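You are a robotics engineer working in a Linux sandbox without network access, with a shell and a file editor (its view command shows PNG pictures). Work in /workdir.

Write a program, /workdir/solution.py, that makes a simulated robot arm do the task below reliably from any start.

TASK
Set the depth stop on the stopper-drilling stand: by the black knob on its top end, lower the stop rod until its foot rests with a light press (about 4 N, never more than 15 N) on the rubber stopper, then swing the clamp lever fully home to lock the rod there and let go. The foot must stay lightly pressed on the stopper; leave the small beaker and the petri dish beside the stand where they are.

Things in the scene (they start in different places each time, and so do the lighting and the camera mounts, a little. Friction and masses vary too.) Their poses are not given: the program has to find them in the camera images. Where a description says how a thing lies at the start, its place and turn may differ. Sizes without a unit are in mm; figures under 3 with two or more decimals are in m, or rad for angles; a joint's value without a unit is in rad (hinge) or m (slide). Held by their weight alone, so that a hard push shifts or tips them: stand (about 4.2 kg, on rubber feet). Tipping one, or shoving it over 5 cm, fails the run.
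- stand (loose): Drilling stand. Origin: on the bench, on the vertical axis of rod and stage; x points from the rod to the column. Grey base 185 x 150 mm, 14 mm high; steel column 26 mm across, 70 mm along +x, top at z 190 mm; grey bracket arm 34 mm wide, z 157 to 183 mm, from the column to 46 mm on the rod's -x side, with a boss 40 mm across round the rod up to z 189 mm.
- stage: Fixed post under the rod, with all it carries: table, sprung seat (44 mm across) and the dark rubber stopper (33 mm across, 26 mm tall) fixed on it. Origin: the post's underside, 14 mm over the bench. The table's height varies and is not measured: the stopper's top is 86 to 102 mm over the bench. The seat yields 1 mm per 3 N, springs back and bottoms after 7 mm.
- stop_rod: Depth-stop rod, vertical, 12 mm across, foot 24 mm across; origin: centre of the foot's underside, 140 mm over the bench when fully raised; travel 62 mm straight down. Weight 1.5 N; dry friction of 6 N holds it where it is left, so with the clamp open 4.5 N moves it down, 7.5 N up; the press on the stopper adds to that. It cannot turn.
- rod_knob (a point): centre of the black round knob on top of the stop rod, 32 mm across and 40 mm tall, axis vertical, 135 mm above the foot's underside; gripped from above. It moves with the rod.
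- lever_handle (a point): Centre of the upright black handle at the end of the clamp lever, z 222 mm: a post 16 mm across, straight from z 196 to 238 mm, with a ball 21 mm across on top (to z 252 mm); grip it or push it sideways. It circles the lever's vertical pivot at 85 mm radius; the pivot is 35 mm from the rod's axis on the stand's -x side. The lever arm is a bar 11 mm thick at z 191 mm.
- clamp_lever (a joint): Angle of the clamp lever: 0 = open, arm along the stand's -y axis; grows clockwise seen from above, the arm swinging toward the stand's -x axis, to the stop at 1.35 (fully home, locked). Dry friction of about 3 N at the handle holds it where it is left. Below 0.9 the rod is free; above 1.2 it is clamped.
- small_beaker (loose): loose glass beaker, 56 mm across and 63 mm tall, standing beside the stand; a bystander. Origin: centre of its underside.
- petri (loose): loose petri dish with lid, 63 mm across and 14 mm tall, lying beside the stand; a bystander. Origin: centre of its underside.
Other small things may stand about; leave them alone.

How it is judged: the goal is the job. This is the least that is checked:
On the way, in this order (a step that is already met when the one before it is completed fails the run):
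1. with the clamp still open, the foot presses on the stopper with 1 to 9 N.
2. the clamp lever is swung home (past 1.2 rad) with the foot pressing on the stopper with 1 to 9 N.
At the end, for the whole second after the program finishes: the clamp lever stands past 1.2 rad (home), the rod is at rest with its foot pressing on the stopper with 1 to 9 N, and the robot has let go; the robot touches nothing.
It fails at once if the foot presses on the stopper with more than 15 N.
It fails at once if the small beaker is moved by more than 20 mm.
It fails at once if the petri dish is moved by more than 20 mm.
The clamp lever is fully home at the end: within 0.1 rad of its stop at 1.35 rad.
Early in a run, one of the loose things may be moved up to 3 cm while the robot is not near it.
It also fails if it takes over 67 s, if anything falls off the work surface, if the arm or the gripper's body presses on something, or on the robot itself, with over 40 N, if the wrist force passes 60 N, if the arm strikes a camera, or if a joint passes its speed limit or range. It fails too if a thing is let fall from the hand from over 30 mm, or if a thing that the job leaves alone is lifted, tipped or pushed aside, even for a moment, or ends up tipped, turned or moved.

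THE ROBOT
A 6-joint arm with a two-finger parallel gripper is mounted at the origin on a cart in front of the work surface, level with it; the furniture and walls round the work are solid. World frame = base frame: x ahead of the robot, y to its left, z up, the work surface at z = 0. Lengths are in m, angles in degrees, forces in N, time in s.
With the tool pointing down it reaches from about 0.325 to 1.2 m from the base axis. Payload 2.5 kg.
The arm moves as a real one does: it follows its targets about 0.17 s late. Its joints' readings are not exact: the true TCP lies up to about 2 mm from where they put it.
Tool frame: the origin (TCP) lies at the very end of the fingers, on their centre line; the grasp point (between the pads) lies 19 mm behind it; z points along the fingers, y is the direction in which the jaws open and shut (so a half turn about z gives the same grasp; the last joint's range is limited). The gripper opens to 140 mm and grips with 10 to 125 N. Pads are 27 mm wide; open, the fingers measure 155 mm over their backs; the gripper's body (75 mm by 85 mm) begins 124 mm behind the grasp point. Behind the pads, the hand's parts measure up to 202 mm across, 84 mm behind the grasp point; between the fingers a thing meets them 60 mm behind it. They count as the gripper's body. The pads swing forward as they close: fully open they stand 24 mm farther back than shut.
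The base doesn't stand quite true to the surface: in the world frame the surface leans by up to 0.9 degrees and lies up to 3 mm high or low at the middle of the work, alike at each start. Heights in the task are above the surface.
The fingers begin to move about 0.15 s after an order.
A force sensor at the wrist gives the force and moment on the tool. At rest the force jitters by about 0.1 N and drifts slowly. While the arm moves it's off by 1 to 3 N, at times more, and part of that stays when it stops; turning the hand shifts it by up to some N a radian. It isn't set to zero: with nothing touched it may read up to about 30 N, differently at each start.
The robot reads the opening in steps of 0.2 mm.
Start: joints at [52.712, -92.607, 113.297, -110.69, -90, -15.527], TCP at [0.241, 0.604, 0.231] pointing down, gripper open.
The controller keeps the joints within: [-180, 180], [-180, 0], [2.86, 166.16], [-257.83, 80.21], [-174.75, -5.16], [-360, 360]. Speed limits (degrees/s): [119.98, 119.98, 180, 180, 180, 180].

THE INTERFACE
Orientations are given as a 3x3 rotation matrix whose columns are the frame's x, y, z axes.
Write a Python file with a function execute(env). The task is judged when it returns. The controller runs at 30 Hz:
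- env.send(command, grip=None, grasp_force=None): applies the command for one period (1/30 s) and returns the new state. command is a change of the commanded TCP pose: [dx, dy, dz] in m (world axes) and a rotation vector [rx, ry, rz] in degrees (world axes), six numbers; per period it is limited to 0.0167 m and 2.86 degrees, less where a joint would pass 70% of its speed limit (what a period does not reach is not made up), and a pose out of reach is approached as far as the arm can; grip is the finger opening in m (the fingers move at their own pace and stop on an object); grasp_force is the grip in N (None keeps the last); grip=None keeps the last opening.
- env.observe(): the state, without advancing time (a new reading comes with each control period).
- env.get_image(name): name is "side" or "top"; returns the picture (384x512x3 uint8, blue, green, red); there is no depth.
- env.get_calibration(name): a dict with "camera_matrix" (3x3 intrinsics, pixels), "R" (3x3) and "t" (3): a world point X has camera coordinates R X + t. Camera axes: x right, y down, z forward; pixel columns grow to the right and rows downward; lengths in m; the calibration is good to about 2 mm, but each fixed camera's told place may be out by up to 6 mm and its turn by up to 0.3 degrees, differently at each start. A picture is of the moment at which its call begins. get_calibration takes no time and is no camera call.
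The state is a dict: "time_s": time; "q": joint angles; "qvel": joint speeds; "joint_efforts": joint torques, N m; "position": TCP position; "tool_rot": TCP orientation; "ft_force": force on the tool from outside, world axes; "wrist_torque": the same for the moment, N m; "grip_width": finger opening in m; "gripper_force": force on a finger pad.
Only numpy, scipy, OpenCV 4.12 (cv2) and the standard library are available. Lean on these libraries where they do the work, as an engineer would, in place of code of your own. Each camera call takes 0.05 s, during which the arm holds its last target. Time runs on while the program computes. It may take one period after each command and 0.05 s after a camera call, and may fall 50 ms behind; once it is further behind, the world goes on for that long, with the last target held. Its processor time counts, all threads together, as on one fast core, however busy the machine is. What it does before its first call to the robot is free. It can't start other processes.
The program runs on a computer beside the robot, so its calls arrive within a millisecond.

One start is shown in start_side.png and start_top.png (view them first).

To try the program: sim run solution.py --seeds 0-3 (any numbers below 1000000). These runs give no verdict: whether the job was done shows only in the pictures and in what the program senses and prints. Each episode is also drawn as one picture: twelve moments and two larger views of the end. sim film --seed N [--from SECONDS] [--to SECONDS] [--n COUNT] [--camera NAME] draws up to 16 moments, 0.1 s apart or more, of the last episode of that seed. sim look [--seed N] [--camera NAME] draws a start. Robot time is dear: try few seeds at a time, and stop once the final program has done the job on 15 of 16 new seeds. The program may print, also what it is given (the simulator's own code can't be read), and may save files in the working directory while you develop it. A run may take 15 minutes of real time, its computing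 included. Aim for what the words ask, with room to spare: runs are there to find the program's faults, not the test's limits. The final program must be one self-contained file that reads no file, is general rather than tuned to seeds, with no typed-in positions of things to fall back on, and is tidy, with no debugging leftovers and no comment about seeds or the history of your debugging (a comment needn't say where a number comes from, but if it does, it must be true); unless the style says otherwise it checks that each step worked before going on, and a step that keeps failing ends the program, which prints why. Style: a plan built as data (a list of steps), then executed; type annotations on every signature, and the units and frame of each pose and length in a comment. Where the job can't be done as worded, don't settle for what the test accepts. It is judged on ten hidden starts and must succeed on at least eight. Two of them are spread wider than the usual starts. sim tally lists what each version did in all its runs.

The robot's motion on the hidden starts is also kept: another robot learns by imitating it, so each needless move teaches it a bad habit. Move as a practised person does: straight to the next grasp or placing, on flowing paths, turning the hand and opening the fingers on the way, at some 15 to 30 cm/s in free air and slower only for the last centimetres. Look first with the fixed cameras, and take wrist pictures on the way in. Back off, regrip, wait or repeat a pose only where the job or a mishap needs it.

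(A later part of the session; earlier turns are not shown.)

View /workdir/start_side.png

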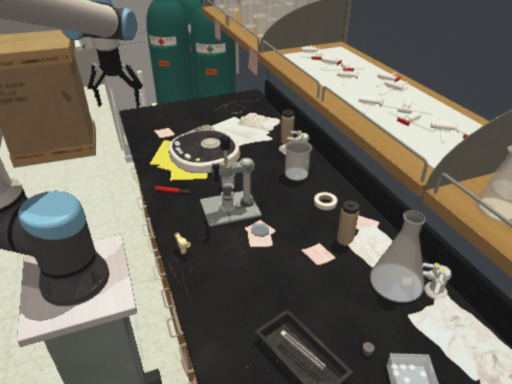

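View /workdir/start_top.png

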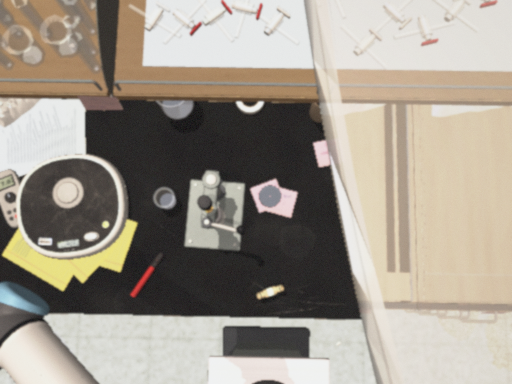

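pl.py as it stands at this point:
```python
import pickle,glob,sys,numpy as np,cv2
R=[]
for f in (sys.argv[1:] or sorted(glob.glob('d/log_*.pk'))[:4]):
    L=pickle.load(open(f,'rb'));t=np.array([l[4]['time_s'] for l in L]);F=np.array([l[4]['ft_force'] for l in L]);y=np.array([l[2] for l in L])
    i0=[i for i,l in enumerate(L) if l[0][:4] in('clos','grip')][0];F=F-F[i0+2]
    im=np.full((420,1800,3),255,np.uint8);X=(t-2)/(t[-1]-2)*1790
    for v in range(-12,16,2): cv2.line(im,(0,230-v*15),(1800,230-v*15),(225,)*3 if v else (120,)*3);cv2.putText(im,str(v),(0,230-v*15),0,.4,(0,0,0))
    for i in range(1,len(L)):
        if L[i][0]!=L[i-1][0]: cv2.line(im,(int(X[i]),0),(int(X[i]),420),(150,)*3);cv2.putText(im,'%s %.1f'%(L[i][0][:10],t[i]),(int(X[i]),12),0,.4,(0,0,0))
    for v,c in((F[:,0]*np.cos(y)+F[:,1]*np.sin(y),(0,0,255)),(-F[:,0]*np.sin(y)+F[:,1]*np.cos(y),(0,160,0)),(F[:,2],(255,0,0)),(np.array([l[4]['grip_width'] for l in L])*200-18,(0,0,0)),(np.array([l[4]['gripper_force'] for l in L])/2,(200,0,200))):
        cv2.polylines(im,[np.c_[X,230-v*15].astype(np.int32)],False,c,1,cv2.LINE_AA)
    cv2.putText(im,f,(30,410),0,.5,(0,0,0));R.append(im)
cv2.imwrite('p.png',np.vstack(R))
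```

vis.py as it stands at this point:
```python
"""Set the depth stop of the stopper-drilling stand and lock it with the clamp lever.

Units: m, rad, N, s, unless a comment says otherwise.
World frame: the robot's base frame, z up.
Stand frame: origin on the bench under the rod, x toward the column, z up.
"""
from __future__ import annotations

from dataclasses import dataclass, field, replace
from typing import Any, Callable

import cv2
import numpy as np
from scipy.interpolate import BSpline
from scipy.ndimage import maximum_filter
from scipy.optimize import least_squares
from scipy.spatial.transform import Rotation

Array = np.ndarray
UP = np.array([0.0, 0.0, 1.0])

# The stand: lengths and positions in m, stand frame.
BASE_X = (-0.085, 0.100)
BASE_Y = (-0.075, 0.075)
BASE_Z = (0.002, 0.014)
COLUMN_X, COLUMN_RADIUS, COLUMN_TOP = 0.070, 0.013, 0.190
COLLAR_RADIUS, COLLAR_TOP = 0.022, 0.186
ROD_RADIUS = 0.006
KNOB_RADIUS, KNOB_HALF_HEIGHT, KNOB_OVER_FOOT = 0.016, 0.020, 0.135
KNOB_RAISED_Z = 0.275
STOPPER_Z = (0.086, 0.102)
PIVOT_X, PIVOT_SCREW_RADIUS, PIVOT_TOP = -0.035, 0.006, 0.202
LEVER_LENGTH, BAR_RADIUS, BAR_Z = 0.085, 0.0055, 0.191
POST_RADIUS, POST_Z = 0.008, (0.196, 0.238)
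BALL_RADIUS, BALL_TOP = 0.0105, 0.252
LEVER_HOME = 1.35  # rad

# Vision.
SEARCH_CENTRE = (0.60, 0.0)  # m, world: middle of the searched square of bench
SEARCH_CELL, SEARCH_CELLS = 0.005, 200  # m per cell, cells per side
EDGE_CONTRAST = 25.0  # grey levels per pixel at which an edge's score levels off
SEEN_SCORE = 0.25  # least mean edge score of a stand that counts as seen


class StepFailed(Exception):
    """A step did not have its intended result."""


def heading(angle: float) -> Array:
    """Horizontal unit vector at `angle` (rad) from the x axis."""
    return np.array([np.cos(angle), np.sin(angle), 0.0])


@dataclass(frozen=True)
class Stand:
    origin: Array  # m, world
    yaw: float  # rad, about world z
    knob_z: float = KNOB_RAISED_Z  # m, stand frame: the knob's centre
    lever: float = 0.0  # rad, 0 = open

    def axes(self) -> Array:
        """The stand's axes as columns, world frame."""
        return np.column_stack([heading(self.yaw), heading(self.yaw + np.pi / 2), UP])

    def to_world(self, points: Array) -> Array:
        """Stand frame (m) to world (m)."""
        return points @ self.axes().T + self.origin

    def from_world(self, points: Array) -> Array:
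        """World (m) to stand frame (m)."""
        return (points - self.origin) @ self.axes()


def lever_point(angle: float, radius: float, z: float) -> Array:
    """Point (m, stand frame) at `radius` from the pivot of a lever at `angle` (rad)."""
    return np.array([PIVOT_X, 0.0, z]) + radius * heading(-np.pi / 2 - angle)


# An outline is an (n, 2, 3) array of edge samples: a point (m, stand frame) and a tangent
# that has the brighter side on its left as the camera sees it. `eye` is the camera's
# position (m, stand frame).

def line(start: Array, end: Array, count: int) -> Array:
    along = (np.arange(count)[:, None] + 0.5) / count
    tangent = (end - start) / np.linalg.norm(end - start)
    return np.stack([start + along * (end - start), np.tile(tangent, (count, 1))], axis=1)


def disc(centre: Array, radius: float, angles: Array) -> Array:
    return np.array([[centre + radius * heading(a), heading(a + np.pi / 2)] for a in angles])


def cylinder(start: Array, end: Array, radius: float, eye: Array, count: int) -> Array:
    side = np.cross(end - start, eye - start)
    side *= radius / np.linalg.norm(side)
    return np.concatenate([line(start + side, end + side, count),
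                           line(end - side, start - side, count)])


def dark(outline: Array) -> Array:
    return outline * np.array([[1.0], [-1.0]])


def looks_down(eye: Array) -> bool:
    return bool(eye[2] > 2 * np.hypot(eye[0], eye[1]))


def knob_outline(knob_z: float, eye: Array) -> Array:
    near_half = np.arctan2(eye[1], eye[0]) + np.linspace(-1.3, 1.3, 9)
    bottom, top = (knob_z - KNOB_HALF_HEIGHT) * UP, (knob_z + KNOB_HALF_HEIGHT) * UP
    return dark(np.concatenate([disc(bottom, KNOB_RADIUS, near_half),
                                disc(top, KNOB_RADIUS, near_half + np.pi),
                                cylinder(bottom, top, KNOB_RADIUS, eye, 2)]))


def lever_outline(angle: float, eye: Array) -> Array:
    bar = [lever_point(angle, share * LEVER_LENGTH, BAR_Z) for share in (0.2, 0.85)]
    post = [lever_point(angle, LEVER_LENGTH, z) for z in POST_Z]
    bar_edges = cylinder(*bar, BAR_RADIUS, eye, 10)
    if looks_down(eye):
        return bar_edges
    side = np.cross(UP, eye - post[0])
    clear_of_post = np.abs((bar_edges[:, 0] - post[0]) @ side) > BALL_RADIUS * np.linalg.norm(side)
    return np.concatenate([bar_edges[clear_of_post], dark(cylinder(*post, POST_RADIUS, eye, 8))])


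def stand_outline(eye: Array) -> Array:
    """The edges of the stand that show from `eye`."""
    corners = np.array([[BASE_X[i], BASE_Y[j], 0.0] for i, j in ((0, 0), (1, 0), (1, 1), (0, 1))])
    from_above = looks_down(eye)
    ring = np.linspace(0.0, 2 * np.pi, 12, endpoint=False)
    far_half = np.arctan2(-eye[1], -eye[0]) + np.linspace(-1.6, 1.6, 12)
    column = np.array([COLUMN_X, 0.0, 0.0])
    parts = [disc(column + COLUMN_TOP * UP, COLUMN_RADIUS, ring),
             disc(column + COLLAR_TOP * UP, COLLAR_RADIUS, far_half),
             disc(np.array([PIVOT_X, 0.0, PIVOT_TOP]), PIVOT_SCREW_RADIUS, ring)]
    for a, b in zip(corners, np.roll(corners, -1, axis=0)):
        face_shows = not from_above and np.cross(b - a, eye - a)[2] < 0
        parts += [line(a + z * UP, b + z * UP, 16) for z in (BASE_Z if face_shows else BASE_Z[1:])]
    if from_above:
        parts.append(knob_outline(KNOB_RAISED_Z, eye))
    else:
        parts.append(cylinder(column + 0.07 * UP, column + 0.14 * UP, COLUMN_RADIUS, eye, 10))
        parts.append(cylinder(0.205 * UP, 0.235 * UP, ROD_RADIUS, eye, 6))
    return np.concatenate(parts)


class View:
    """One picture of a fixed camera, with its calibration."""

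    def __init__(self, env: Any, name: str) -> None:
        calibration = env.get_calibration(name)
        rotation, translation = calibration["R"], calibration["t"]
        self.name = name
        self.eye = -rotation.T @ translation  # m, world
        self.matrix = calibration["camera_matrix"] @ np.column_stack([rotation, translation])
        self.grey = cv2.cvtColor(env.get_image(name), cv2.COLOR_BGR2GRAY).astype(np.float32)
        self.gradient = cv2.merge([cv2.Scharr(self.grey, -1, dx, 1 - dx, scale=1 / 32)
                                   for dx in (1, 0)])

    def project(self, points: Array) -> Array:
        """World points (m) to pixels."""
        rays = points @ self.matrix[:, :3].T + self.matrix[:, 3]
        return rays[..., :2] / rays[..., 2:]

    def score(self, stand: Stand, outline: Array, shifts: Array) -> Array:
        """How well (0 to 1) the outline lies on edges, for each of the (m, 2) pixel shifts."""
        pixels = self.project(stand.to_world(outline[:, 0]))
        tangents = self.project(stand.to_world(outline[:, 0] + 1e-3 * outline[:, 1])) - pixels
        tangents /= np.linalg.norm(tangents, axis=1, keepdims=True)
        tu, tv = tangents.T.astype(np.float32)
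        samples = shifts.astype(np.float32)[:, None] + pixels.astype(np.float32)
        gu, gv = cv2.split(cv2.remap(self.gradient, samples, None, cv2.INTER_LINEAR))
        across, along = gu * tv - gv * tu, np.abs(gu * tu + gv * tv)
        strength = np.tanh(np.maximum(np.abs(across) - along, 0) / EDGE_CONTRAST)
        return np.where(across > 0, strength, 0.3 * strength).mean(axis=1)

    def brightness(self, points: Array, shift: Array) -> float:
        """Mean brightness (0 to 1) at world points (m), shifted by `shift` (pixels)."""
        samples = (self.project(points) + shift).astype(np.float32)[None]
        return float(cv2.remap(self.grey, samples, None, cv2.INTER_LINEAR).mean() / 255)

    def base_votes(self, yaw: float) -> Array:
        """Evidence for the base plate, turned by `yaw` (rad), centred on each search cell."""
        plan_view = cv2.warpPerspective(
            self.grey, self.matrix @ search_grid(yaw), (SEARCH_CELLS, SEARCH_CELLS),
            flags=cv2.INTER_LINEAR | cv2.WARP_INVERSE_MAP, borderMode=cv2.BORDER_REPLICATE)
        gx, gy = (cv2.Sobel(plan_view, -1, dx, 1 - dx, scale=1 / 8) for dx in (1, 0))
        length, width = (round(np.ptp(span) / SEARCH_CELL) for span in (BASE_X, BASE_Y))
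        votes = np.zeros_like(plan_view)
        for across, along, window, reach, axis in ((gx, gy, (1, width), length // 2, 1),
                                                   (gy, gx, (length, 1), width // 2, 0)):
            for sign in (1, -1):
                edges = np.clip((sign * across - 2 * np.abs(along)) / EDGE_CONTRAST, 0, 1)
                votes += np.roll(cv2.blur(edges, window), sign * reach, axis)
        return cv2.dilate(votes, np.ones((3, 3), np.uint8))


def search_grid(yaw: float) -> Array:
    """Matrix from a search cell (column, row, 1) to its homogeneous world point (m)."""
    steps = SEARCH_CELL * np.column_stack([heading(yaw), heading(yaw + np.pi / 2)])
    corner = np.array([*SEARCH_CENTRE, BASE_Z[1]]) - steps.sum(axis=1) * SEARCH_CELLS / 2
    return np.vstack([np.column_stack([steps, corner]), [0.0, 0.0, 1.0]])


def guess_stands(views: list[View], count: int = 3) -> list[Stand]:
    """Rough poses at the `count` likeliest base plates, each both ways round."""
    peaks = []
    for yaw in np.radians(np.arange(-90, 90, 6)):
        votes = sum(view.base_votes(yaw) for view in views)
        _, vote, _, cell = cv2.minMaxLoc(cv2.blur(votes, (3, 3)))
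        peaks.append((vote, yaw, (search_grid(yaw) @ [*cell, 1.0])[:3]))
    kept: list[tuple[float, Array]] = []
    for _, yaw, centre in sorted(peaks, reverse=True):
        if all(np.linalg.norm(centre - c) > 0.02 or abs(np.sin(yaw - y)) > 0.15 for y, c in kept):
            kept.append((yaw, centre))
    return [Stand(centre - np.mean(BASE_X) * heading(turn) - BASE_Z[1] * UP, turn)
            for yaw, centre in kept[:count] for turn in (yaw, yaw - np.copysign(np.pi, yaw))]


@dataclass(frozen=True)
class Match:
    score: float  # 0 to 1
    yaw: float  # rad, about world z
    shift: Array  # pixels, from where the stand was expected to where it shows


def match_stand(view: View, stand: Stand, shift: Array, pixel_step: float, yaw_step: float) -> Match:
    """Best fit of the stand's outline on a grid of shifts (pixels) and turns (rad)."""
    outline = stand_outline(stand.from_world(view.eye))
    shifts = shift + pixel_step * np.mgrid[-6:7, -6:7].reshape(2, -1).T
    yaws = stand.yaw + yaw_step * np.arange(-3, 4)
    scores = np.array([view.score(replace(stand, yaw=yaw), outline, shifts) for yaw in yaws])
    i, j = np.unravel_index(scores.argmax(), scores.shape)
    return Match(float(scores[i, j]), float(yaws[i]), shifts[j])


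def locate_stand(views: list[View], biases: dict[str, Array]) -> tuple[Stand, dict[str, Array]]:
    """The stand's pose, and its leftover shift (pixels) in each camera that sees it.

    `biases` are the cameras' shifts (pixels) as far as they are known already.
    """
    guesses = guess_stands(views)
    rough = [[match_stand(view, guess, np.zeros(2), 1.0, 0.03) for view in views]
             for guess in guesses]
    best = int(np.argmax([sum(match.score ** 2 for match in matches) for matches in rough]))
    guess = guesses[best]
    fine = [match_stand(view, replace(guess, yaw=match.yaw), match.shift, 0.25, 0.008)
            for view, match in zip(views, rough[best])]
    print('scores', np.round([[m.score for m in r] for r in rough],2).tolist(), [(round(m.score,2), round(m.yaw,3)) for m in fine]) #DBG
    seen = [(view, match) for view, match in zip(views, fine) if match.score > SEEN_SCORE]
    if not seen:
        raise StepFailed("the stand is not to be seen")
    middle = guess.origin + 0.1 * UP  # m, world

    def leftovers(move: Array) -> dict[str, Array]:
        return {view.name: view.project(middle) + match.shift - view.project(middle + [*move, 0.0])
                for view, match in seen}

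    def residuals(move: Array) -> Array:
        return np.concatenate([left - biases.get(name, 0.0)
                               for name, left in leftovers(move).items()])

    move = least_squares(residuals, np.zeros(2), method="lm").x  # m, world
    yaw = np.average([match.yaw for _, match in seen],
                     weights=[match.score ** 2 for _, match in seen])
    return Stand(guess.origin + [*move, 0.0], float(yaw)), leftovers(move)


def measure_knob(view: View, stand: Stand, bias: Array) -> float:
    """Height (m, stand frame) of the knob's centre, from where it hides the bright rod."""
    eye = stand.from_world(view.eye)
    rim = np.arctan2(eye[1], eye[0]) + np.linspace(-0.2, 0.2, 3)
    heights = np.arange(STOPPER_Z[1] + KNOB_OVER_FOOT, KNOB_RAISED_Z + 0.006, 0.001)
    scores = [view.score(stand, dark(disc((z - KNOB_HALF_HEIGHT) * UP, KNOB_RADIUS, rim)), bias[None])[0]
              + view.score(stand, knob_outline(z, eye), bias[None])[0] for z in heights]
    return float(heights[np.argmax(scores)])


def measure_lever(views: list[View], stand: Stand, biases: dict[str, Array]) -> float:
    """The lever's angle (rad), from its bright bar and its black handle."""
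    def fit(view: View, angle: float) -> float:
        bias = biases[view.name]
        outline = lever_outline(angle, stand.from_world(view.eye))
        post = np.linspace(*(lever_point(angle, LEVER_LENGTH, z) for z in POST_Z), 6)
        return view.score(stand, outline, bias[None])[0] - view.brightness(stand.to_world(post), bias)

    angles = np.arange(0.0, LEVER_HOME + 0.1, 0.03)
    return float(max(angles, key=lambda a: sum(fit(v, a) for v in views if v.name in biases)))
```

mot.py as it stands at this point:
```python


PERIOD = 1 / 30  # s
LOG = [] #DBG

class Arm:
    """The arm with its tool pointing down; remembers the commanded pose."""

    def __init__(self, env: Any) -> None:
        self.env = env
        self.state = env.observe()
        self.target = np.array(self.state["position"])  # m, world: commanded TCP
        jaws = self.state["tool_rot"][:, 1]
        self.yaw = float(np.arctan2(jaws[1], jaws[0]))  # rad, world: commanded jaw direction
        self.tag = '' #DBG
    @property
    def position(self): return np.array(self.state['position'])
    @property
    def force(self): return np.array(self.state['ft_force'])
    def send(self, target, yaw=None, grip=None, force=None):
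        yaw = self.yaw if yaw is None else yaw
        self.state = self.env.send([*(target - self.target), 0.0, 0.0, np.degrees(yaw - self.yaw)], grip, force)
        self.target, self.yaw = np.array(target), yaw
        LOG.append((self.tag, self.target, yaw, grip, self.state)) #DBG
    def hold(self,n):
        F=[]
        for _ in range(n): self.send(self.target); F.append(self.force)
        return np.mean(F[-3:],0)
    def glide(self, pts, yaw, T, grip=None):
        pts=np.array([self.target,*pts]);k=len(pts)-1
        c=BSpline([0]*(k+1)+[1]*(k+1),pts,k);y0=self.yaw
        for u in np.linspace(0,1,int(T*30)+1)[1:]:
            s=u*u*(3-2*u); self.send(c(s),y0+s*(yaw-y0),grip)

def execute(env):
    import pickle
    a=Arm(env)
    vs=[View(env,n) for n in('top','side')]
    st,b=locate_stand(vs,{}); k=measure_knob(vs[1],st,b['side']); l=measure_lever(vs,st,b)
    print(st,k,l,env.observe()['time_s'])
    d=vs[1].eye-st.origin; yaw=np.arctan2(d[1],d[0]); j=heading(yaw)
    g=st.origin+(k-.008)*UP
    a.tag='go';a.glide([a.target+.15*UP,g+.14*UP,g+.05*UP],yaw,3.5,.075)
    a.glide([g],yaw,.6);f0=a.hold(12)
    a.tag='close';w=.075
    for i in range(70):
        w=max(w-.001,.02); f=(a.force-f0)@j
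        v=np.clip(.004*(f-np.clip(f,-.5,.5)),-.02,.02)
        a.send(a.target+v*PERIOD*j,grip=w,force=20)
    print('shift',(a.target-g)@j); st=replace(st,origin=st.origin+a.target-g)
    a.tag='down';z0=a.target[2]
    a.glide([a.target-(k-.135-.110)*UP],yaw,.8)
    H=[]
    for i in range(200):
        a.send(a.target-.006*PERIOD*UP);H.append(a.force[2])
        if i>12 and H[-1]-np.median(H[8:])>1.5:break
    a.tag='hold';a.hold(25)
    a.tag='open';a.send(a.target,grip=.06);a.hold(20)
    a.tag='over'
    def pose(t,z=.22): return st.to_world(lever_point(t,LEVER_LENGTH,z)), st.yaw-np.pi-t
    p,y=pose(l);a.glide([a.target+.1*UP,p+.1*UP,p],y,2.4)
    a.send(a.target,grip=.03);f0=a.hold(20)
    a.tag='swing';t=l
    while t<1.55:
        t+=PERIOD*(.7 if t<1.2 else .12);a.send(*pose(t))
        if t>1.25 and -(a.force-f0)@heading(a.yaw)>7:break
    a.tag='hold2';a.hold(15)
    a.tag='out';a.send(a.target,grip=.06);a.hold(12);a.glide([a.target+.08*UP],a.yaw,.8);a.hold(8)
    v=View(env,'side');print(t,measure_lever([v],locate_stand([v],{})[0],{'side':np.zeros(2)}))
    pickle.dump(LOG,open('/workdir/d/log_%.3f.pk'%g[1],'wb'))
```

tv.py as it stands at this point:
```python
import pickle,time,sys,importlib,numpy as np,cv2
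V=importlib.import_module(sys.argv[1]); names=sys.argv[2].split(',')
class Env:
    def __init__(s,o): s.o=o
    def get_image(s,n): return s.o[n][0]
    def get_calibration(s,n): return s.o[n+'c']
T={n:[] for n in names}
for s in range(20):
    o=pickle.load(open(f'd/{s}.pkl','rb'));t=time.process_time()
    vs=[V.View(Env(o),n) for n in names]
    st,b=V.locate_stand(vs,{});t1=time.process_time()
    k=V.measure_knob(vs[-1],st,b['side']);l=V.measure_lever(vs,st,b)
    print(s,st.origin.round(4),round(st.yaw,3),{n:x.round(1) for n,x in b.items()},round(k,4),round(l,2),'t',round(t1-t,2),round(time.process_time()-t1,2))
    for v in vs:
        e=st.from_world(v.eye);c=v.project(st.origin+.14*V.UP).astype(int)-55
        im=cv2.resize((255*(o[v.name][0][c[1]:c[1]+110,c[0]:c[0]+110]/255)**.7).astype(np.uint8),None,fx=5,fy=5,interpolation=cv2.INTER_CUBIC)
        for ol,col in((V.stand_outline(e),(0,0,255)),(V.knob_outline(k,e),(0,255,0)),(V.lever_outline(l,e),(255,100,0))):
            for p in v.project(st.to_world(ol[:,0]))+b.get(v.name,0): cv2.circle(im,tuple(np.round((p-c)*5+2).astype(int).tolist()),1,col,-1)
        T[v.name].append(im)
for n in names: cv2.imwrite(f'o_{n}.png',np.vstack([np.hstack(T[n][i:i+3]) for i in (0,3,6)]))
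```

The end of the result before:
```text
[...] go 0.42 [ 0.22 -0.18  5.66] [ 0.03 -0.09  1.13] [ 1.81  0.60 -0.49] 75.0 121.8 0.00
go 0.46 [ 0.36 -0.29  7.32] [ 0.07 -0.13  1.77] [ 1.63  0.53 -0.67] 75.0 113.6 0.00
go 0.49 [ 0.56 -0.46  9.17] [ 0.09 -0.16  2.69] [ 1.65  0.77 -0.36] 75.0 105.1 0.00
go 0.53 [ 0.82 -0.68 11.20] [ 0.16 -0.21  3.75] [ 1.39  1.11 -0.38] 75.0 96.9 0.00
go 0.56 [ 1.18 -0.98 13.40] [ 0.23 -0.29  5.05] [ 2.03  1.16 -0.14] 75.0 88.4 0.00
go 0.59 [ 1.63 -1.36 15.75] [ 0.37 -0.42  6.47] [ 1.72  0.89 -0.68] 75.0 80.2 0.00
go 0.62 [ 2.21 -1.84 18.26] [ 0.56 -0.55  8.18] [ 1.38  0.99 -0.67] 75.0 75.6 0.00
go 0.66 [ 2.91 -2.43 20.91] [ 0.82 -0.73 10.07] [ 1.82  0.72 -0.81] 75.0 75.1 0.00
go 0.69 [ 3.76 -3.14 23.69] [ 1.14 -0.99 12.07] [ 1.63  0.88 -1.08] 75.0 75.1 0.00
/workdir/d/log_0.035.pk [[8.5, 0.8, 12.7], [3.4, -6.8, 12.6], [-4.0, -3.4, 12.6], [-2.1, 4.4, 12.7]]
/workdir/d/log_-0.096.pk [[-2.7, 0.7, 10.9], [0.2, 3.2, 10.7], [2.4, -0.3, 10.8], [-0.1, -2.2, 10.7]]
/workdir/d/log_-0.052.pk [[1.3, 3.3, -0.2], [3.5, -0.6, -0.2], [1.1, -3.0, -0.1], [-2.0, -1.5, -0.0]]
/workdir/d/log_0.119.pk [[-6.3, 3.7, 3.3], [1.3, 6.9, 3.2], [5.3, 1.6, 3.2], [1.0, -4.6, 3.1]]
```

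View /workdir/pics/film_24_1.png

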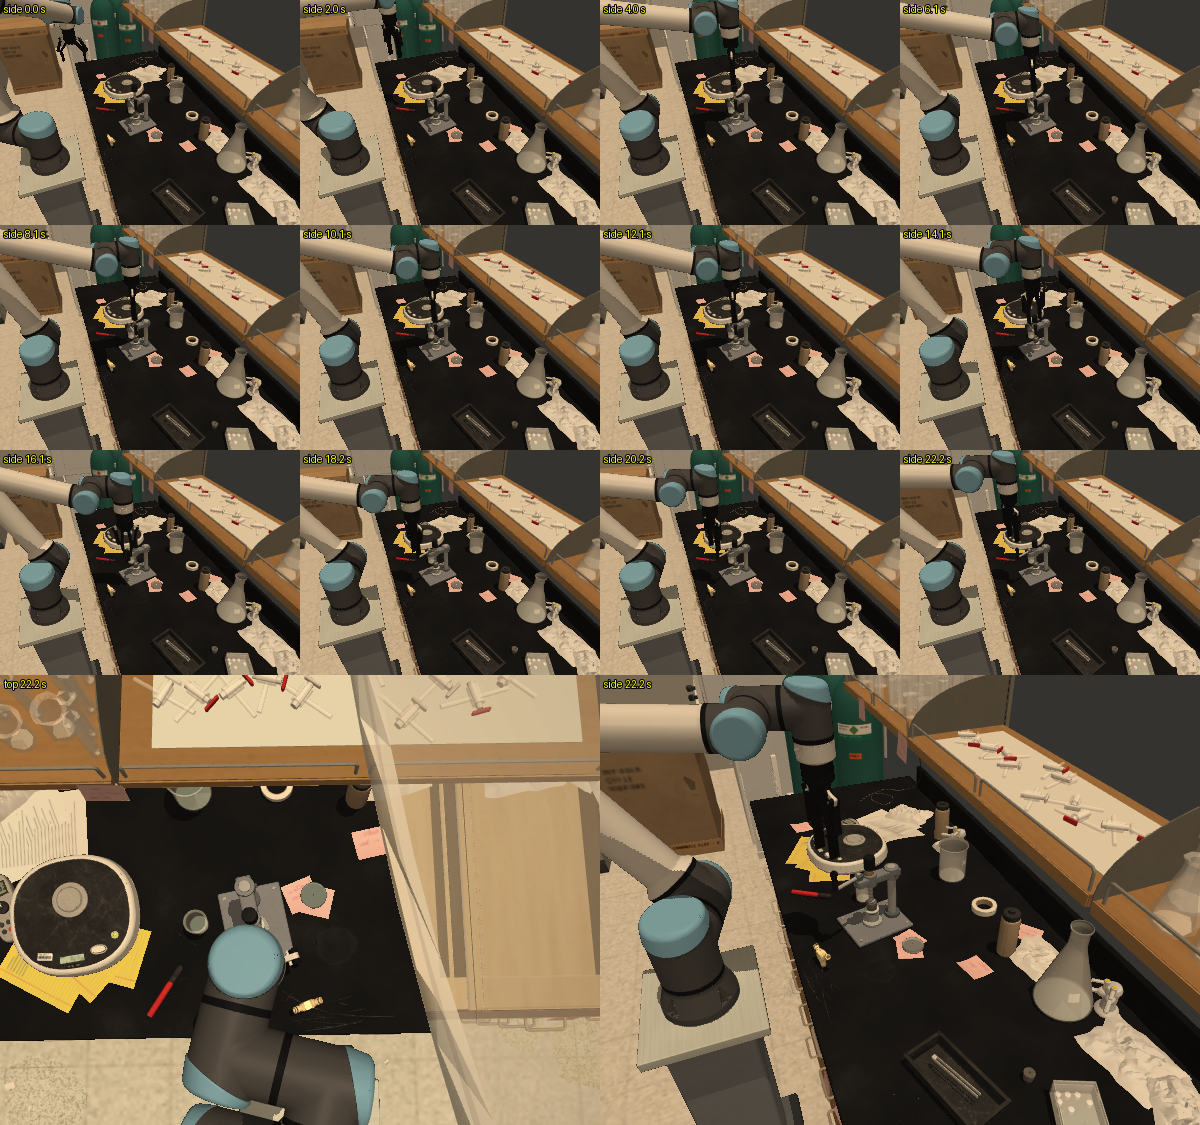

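```bash
cd /workdir; python3 - <<'E'
s=open('vis.py').read()
s=s.replace("SEEN_SCORE = 0.25","SEEN_SCORE = 0.35")
s=s.replace("from scipy.ndimage import maximum_filter\n","").replace("from scipy.spatial.transform import Rotation\n","")
s=s.replace("Any, Callable","Any, Callable, Iterator")
s='\n'.join(l for l in s.split('\n') if '#DBG' not in l)
i=s.index('def measure_lever')
s=s[:i]+'''def measure_lever(views: list[View], stand: Stand, biases: dict[str, Array], most: float) -> float:
    """The lever's angle (rad, up to `most`), from its bright bar and its black handle."""
    def fit(view: View, angle: float) -> float:
        bias, eye = biases[view.name], stand.from_world(view.eye)
        score = view.score(stand, lever_outline(angle, eye), bias[None])[0]
        if looks_down(eye):
            return score
        post = np.linspace(*(lever_point(angle, LEVER_LENGTH, z) for z in POST_Z), 6)
        return score - view.brightness(stand.to_world(post), bias)

    seen = [view for view in views if view.name in biases]
    return float(max(np.arange(0.0, most, 0.03), key=lambda a: sum(fit(view, a) for view in seen)))
'''
s=s.replace("LEVER_HOME = 1.35  # rad","LEVER_FREE, LEVER_HOME = 0.9, 1.35  # rad\nSEAT_STIFFNESS = 3000.0  # N/m")
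open('vis.py','w').write(s)
E
cat > const.txt <<'E'

# Motion.
PERIOD = 1 / 30  # s
TRAVEL_SPEED, LANDING_SPEED, CREEP_SPEED = 0.28, 0.09, 0.007  # m/s
ACCELERATION = 0.6  # m/s^2
TURN_SPEED = 1.4  # rad/s
CLEARANCE = 0.032  # m, of the fingertips over the knob and the handle in passing
OPENING, WIDE_OPENING = 0.062, 0.080  # m, between the pads
GRIP_DEPTH = 0.008  # m, of the TCP under the knob's centre
PUSH_Z = 0.220  # m, stand frame: TCP height while pushing the handle
PUSH_RUN_UP = 0.22  # rad, of the pushing pad behind the handle as the hand comes down

# Forces, N.
GRIP_FORCE = 20.0
PRESS, PRESS_RANGE = 4.0, (2.5, 6.5)
ROD_FORCE_LIMIT = 14.0
BUMP_FORCE = 7.0
PAD_TOUCH = 0.3
E
cat > mot.py <<'E'


LOG = [] #DBG
class Arm:
    """The arm, with its tool pointing down."""
    tag = '' #DBG

    def __init__(self, env: Any) -> None:
        self.env = env
        self.state = env.observe()
        self.target = self.position  # m, world: commanded TCP
        jaws = self.state["tool_rot"][:, 1]
        self.yaw = float(np.arctan2(jaws[1], jaws[0]))  # rad, world: commanded line of the jaws

    @property
    def position(self) -> Array:
        """Measured TCP (m, world)."""
        return np.array(self.state["position"])

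    @property
    def force(self) -> Array:
        """Wrist force (N, world), not zeroed."""
        return np.array(self.state["ft_force"])

    @property
    def pad_force(self) -> float:
        """Force on a finger pad (N)."""
        return float(self.state["gripper_force"])

    @property
    def opening(self) -> float:
        """Gap between the pads (m)."""
        return float(self.state["grip_width"])

    def turn_to(self, yaw: float) -> float:
        """Shortest turn (rad) that lays the jaws along `yaw` (rad, world)."""
        return (yaw - self.yaw + np.pi / 2) % np.pi - np.pi / 2

    def send(self, target: Array, turn: float = 0.0, opening: float | None = None) -> None:
        """For one period, command the TCP (m, world), a turn (rad) and the opening (m)."""
        command = [*(target - self.target), 0.0, 0.0, np.degrees(turn)]
        self.state = self.env.send(command, opening, GRIP_FORCE)
        self.target = np.array(target)
        self.yaw += turn
        LOG.append((self.tag, self.target, self.yaw, opening, self.state)) #DBG

    def glide(self, points: list[Array], yaw: float, opening: float | None = None,
              landing: float = 0.0) -> Iterator[float]:
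        """Follow a polyline (m, world) with rounded corners, turning to `yaw` (rad) on the way.

        The last `landing` (m) is taken slowly. Yields the distance left (m) after each period.
        """
        corners = np.array([self.target, *points])
        knots = np.r_[0, 0, np.linspace(0, 1, len(corners) - 1), 1, 1]
        path = BSpline(knots, corners, 2)(np.linspace(0, 1, 200))
        along = np.r_[0, np.cumsum(np.linalg.norm(np.diff(path, axis=0), axis=1))]
        length, turn = along[-1], self.turn_to(yaw)
        top_speed = min(TRAVEL_SPEED, TURN_SPEED * length / max(abs(turn), 1e-6))
        left, speed = length, 0.0
        while left > 0:
            speed = min(top_speed, speed + ACCELERATION * PERIOD, braking_speed(left, 0.0),
                        braking_speed(left - landing, LANDING_SPEED))
            step = min(speed * PERIOD, left)
            left -= step
            self.send(np.array([np.interp(length - left, along, axis) for axis in path.T]),
                      turn * step / length, opening)
            yield left

    def move(self, points: list[Array]) -> None:
        """Follow a polyline (m, world) without turning."""
        for _ in self.glide(points, self.yaw):
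            pass


def braking_speed(distance: float, end_speed: float, braking: float = ACCELERATION) -> float:
    """Speed (m/s) that `braking` (m/s^2) brings down to `end_speed` within `distance` (m)."""
    return float(np.sqrt(end_speed ** 2 + 2 * braking * max(distance, 0.0)))


@dataclass
class Job:
    """What the steps have found out so far."""
    arm: Arm
    stand: Stand = field(init=False)  # as the cameras see it
    biases: dict[str, Array] = field(default_factory=dict)  # pixels, per camera
    felt_offset: Array = field(default_factory=lambda: np.zeros(3))  # m, world: felt less seen
    unsure: bool = False  # whether the stand's place is in more doubt than usual
    force_zero: Array = field(init=False)  # N, world: wrist reading just before the grip
    foot_depth: float = field(init=False)  # m: TCP height less the foot's height over the bench


def look(job: Job, most_lever: float = LEVER_FREE) -> None:
    """Find the stand, the knob's height and the lever's angle (up to `most_lever`, rad)."""
    views = _, side = [View(job.arm.env, name) for name in ("top", "side")]
    stand, biases = locate_stand(views, job.biases)
    if "side" not in biases:
        raise StepFailed("the side camera does not show the stand")
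    job.biases.update(biases)
    job.unsure |= "top" not in job.biases
    job.stand = replace(stand, knob_z=measure_knob(side, stand, biases["side"]),
                        lever=measure_lever(views, stand, biases, most_lever))
    print('look %.1f'%job.arm.state['time_s'], stand.origin.round(4), 'yaw %.2f knob %.3f lever %.2f'%(stand.yaw,job.stand.knob_z,job.stand.lever), list(biases)) #DBG


def check_unmoved(job: Job) -> None:
    match = match_stand(View(job.arm.env, "side"), job.stand, job.biases["side"], 0.25, 0.01)
    print('  unmoved', match.score, match.shift - job.biases['side']) #DBG
    if match.score < SEEN_SCORE or np.linalg.norm(match.shift - job.biases["side"]) > 0.6:
        raise StepFailed("the stand has been moved")


def check_no_bump(arm: Arm, free_force: Array) -> None:
    """Fail if the hand has come down on something; `free_force` (N, world) is its free reading."""
    if arm.force[2] - free_force[2] > BUMP_FORCE:
        arm.send(arm.target + 0.015 * UP)
        raise StepFailed("a finger came down on something")


def reach_knob(job: Job) -> None:
    """Bring the open jaws down round the knob."""
    arm, stand = job.arm, job.stand
    grip = stand.to_world((stand.knob_z - GRIP_DEPTH) * UP) + job.felt_offset  # m, world
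    landing = GRIP_DEPTH + KNOB_HALF_HEIGHT + 0.01  # m
    above = grip + (landing + CLEARANCE) * UP  # m, world
    lift = np.append(0.85 * arm.target[:2] + 0.15 * above[:2], above[2])  # m, world
    run_in = above + (lift - above) * 0.1 / max(np.linalg.norm(lift - above), 0.2)  # m, world
    # The grip measures the knob's place along the jaws, so lay them where that helps most:
    # along a lone camera's line of sight, or else the way the handle meets its stop.
    if "top" in job.biases:
        yaw = stand.yaw + np.pi / 2
    else:
        sight = arm.env.get_calibration("side")["R"][2]
        yaw = float(np.arctan2(sight[1], sight[0]))
    free_force, checked = arm.force, False
    opening = WIDE_OPENING if job.unsure else OPENING
    for left in arm.glide([lift, run_in, above, grip], yaw, opening, landing):
        if not checked and left < landing + 0.03:
            check_unmoved(job)
            checked = True
        if left < landing:
            check_no_bump(arm, free_force)


def give_way(job: Job) -> Array:
    """Sideways step (m, world) for one period that eases the side load on the held knob."""
    load = (job.arm.force - job.force_zero) * [1.0, 1.0, 0.0]
    return 0.0004 * PERIOD * load  # 0.4 mm/s per N


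def grip_knob(job: Job) -> None:
    """Close until one pad touches the knob, centre the hand on it, and grip."""
    arm = job.arm
    jaws, opening = heading(arm.yaw), arm.opening
    forces = [arm.force]
    while arm.pad_force < PAD_TOUCH:
        if arm.opening < 1.5 * KNOB_RADIUS:
            raise StepFailed("the jaws missed the knob")
        forces.append(arm.force)
        opening -= PERIOD * np.interp(opening, [0.046, 0.056], [0.018, 0.050])  # m to m/s
        arm.send(arm.target, opening=max(opening, 0.0))
    job.force_zero = np.median(forces[-8:], axis=0)
    side = np.sign((arm.force - job.force_zero) @ jaws)
    offset = side * max(arm.opening / 2 - KNOB_RADIUS, 0.0) * jaws  # m, world
    job.felt_offset = job.felt_offset + offset
    print('  offset %.1f'%(offset@jaws*1e3), offset.round(4)) #DBG
    centre = arm.target + offset
    for width in np.linspace(opening, 2 * KNOB_RADIUS - 0.002, 8):
        arm.send(centre, opening=width)
    for _ in range(20):
        arm.send(centre, opening=KNOB_RADIUS)
        if arm.pad_force > 0.7 * GRIP_FORCE and abs(arm.opening - 2 * KNOB_RADIUS) < 0.004:
            job.foot_depth = centre[2] - (job.stand.knob_z - KNOB_OVER_FOOT)
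            return
    raise StepFailed("the knob is not firmly between the pads")


def settled_load(job: Job) -> float:
    """Let the arm come to rest; the downward push (N) on the knob then."""
    loads = []
    for _ in range(10):
        job.arm.send(job.arm.target + give_way(job))
        loads.append(job.arm.force[2] - job.force_zero[2])
    return float(np.mean(loads[-3:]))


def lower_to_stopper(job: Job) -> tuple[float, float]:
    """Slide the rod down until the push rises over its drag; the drag and the press (N)."""
    arm = job.arm
    start_z, speed = arm.position[2], 0.0
    loads: list[float] = []
    while (foot_z := arm.target[2] - job.foot_depth) > STOPPER_Z[0] - 0.012:  # m, stand frame
        free_way = max(foot_z - STOPPER_Z[1] - 0.004, 0.0)  # m
        speed = min(speed + ACCELERATION * PERIOD, LANDING_SPEED, CREEP_SPEED + free_way / 0.2)
        arm.send(arm.target + give_way(job) - speed * PERIOD * UP)
        load = arm.force[2] - job.force_zero[2]
        if load > ROD_FORCE_LIMIT:
            raise StepFailed("the rod does not slide")
        if start_z - arm.position[2] > 0.001:
            loads.append(load)
        if len(loads) < 8:
            continue
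        drag = float(np.median(loads[-20:-4]))
        if load - drag > (3.0 if free_way > 0 else 1.2):
            press = settled_load(job) - drag
            if press > 1.0:
                print('  contact foot %.4f drag %.2f press %.2f'%(arm.position[2]-job.foot_depth+press/3000,drag,press)) #DBG
                return drag, press
            speed = 0.0
    raise StepFailed("the foot did not meet the stopper")


def press_stopper(job: Job) -> None:
    """Lower the rod until the foot presses lightly on the stopper."""
    drag, press = lower_to_stopper(job)
    for _ in range(3):
        if press > PRESS - 0.7:
            break
        job.arm.send(job.arm.target - (PRESS - press) / SEAT_STIFFNESS * UP)
        press = settled_load(job) - drag
        print('  trim',press) #DBG
    if not PRESS_RANGE[0] < press < PRESS_RANGE[1]:
        raise StepFailed(f"the foot presses with {press:.1f} N")


def release_knob(job: Job) -> None:
    """Open the jaws until they are clear of the knob."""
    for _ in range(30):
        job.arm.send(job.arm.target, opening=OPENING)
        if job.arm.opening > 2 * KNOB_RADIUS + 0.004 and job.arm.pad_force < PAD_TOUCH:
            return
    raise StepFailed("the jaws did not come free of the knob")


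def push_pose(job: Job, angle: float) -> tuple[Array, float]:
    """TCP (m, world) and jaw line (rad, world) with the rear pad on the handle at `angle` (rad)."""
    forward = job.stand.yaw + np.pi - angle
    handle = job.stand.to_world(lever_point(angle, LEVER_LENGTH, PUSH_Z)) + job.felt_offset
    return handle + (OPENING / 2 - BALL_RADIUS) * heading(forward), forward


def reach_handle(job: Job) -> None:
    """Hop over to the lever and bring the open jaws down round its handle."""
    arm = job.arm
    end, yaw = push_pose(job, job.stand.lever - PUSH_RUN_UP)
    height = BALL_TOP + CLEARANCE + 0.005  # m, world
    points = [np.append(arm.target[:2], height), np.append(end[:2], height), end]  # m, world
    landing = BALL_TOP - PUSH_Z  # m
    for left in arm.glide(points, yaw, OPENING, landing):
        if left < landing:
            check_no_bump(arm, job.force_zero)


def swing_lever(job: Job) -> None:
    """Push the handle round its arc until the pad feels the lever's stop."""
    arm = job.arm
    angle, speed = job.stand.lever - PUSH_RUN_UP, 0.0  # rad, m/s
    creep_from = LEVER_HOME - (0.08 if job.unsure else 0.04)  # rad
    history = [(arm.pad_force, arm.position)] * 3
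    while angle < LEVER_HOME + 0.12:
        speed = min(speed + ACCELERATION * PERIOD, TURN_SPEED * LEVER_LENGTH,
                    CREEP_SPEED + max(creep_from - angle, 0.0) * LEVER_LENGTH / 0.17)
        angle += speed * PERIOD / LEVER_LENGTH
        target, yaw = push_pose(job, angle)
        arm.send(target, arm.turn_to(yaw))
        # The clamp stiffens gradually as it tightens; only a hard stop gives a sudden rise.
        earlier_force, earlier_position = history[-3]
        gradual = 150.0 * np.linalg.norm(arm.position - earlier_position)  # N, at 150 N/m
        near_home = np.linalg.norm(arm.position - push_pose(job, LEVER_HOME)[0]) < 0.012
        if near_home and PAD_TOUCH < earlier_force < arm.pad_force - gradual - PAD_TOUCH:
            print('  stop %.1f mm pad %.2f -> %.2f'%((arm.position-push_pose(job, LEVER_HOME)[0])@heading(yaw)*1e3,earlier_force,arm.pad_force)) #DBG
            arm.send(arm.position - 0.003 * heading(yaw))
            return
        if arm.pad_force > BUMP_FORCE:
            arm.send(arm.target - 0.015 * heading(yaw))
            raise StepFailed("the lever jammed short of home")
        history.append((arm.pad_force, arm.position))
    raise StepFailed("the lever's stop was not felt")


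def leave_handle(job: Job) -> None:
    """Lift the hand off the handle and clear of the stand."""
    arm = job.arm
    back = arm.target - 0.010 * heading(push_pose(job, LEVER_HOME)[1])  # m, world
    arm.move([back, np.append(back[:2], BALL_TOP + 2 * CLEARANCE)])
    for _ in range(30):
        if np.linalg.norm(arm.position - arm.target) < 0.002 and arm.pad_force < PAD_TOUCH:
            return
        arm.send(arm.target)
    raise StepFailed("the hand did not come clear of the stand")


def stay(job: Job) -> None:
    """Recovery: hold still for a period."""
    job.arm.send(job.arm.target)


def withdraw(job: Job) -> None:
    """Recovery: if the fingers are down among the stand's parts, open them and lift them out."""
    arm = job.arm
    knob_top = job.stand.knob_z + KNOB_HALF_HEIGHT  # m, world
    if arm.position[2] < knob_top + 0.01:
        job.unsure = True
        for _ in range(8):
            arm.send(arm.target, opening=WIDE_OPENING)
        arm.move([arm.target, np.append(arm.target[:2], knob_top + CLEARANCE)])
        for _ in range(8):
            arm.send(arm.target)


def raise_rod(job: Job) -> None:
    """Recovery: lift the held rod off the stopper."""
    arm = job.arm
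    height = min(arm.position[2] + 0.010, job.foot_depth + KNOB_RAISED_Z - KNOB_OVER_FOOT)  # m, world
    arm.move([arm.target, np.append(arm.target[:2], height)])


def find_lever_again(job: Job) -> None:
    """Recovery: lift the hand out and see where the lever stands."""
    withdraw(job)
    look(job, LEVER_HOME)


@dataclass(frozen=True)
class Step:
    name: str
    act: Callable[[Job], None]  # checks its own result, and raises StepFailed
    recover: Callable[[Job], None] = stay  # runs after a failure
    resume_at: str | None = None  # the step to go on from after that; this one if None


PLAN = [
    Step("look", look),
    Step("reach knob", reach_knob, withdraw, resume_at="look"),
    Step("grip knob", grip_knob, withdraw, resume_at="look"),
    Step("press stopper", press_stopper, raise_rod),
    Step("release knob", release_knob),
    Step("reach handle", reach_handle, find_lever_again),
    Step("swing lever", swing_lever, find_lever_again, resume_at="reach handle"),
    Step("leave handle", leave_handle),
]
TRIES = 3  # per step


def run_plan(job: Job, plan: list[Step]) -> None:
    names = [step.name for step in plan]
    failures = dict.fromkeys(names, 0)
    index = 0
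    while index < len(plan):
        step = plan[index]
        job.arm.tag = step.name #DBG
        try:
            step.act(job)
            index += 1
        except StepFailed as failure:
            print('  FAIL',step.name,failure) #DBG
            failures[step.name] += 1
            step.recover(job)
            if failures[step.name] == TRIES:
                raise StepFailed(f"'{step.name}' failed {TRIES} times: {failure}") from failure
            index = names.index(step.resume_at or step.name)


def execute(env: Any) -> None:
    job = Job(Arm(env))
    try:
        run_plan(job, PLAN)
    except StepFailed as failure:
        print(f"Stopped: {failure}")
    import pickle; pickle.dump(LOG,open('/workdir/d/log_%.3f.pk'%job.stand.origin[1],'wb')); look(job,1.6) #DBG
E
cat > build.py <<'E'
v=open('vis.py').read();k="that counts as seen\n"
s=v.replace(k,k+open('const.txt').read())+open('mot.py').read()
open('dbg.py','w').write(s)
open('solution.py','w').write('\n'.join(l for l in s.split('\n') if '#DBG' not in l))
E
python3 build.py; sed -i 's/measure_lever(vs,st,b)/measure_lever(vs,st,b,.9)/' tv.py; python3 tv.py solution top,side | sed 's/{.*}//'; rm d/log*; sim run dbg.py --seeds 4-7; python3 pl.py
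```

View /workdir/p.png

```text
0 [0.5605 0.0352 0.    ] 0.09  0.275 0.21 t 0.1 0.02
1 [0.5015 0.119  0.    ] 0.202  0.266 0.06 t 0.1 0.03
2 [ 0.5059 -0.0965  0.    ] -0.49  0.268 0.12 t 0.1 0.03
3 [ 0.5128 -0.0523  0.    ] 0.291  0.266 0.21 t 0.1 0.03
4 [ 0.5769 -0.064   0.    ] -0.516  0.265 0.3 t 0.1 0.03
5 [0.5788 0.0874 0.    ] -0.075  0.263 0.24 t 0.1 0.03
6 [ 0.4833 -0.123   0.    ] -0.007  0.263 0.24 t 0.1 0.03
7 [0.544  0.0026 0.    ] -0.718  0.268 0.15 t 0.1 0.03
8 [0.5221 0.1614 0.    ] 0.432  0.272 0.24 t 0.1 0.03
9 [ 0.5692 -0.0137  0.    ] 0.194  0.264 0.3 t 0.1 0.03
10 [ 0.5345 -0.0262  0.    ] -0.562  0.268 0.24 t 0.1 0.03
11 [ 0.5059 -0.1037  0.    ] -0.341  0.274 0.03 t 0.1 0.02
12 [0.5672 0.2383 0.    ] -0.348  0.275 0.12 t 0.09 0.03
13 [0.5683 0.0019 0.    ] -0.038  0.272 0.24 t 0.1 0.03
14 [ 0.5462 -0.0089  0.    ] 0.793  0.265 0.12 t 0.1 0.02
15 [0.5755 0.0307 0.    ] -0.534  0.264 0.0 t 0.1 0.03
16 [0.5382 0.0805 0.    ] -0.116  0.267 0.27 t 0.1 0.03
17 [ 0.5702 -0.0168  0.    ] -0.117  0.263 0.24 t 0.1 0.03
18 [0.5326 0.092  0.    ] -0.082  0.264 0.27 t 0.1 0.02
19 [0.5691 0.1165 0.    ] -0.332  0.268 0.24 t 0.09 0.02
seed 4: ran (14.12 s, 0.17 s of it while the program computed)
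  peaks (forces smoothed over 0.04 s; joint_speed as a share of its limit): {'wrist_N': 8.89, 'joint_speed': 0.53}
  printed:
    look 0.0 [ 0.5769 -0.064   0.    ] yaw -0.52 knob 0.265 lever 0.30 ['top', 'side']
      unmoved 0.5854495167732239 [0. 0.]
      offset 1.6 [0.0008 0.0014 0.    ]
      contact foot 0.0952 drag 4.60 press 3.58
      stop -0.1 mm pad 2.77 -> 3.20
    look 12.6 [ 0.5773 -0.0629  0.    ] yaw -0.52 knob 0.281 lever 1.29 ['side']
seed 5: ran (13.62 s, 0.17 s of it while the program computed)
  peaks (forces smoothed over 0.04 s; joint_speed as a share of its limit): {'wrist_N': 9.31, 'joint_speed': 0.54}
  printed:
    look 0.0 [0.5788 0.0874 0.    ] yaw -0.07 knob 0.263 lever 0.24 ['top', 'side']
      unmoved 0.6328980326652527 [0. 0.]
      offset 2.0 [-0.0001 -0.002   0.    ]
      contact foot 0.0961 drag 4.50 press 3.98
      stop 0.2 mm pad 2.69 -> 3.11
    look 12.1 [0.5795 0.0888 0.    ] yaw -0.08 knob 0.265 lever 1.29 ['side']
seed 6: ran (15.55 s, 0.17 s of it while the program computed)
  peaks (forces smoothed over 0.04 s; joint_speed as a share of its limit): {'wrist_N': 8.97, 'joint_speed': 0.56}
  printed:
    look 0.0 [ 0.4833 -0.123   0.    ] yaw -0.01 knob 0.263 lever 0.24 ['top', 'side']
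      unmoved 0.622726321220398 [ 0.   -0.25]
      offset 0.0 [ 0.  0. -0.]
      contact foot 0.0892 drag 4.61 press 3.75
      stop 1.9 mm pad 3.07 -> 3.98
    look 14.1 [ 0.4833 -0.123   0.    ] yaw -0.01 knob 0.257 lever 1.32 ['side']
seed 7: ran (14.74 s, 0.19 s of it while the program computed)
  peaks (forces smoothed over 0.04 s; joint_speed as a share of its limit): {'wrist_N': 9.32, 'joint_speed': 0.54}
  printed:
    look 0.0 [0.544  0.0026 0.    ] yaw -0.72 knob 0.269 lever 0.15 ['top', 'side']
      unmoved 0.5905207991600037 [0. 0.]
      offset -1.3 [-0.0008 -0.001  -0.    ]
      contact foot 0.0912 drag 4.75 press 4.02
      stop 0.5 mm pad 2.77 -> 3.23
    look 13.2 [0.5441 0.0026 0.    ] yaw -0.72 knob 0.260 lever 1.41 ['top', 'side']
seed 4 drawn, picture: /workdir/pics/film_28_4.png
seed 5 drawn, picture: /workdir/pics/film_28_5.png
seed 6 drawn, picture: /workdir/pics/film_28_6.png
seed 7 drawn, picture: /workdir/pics/film_28_7.png
4 run
```

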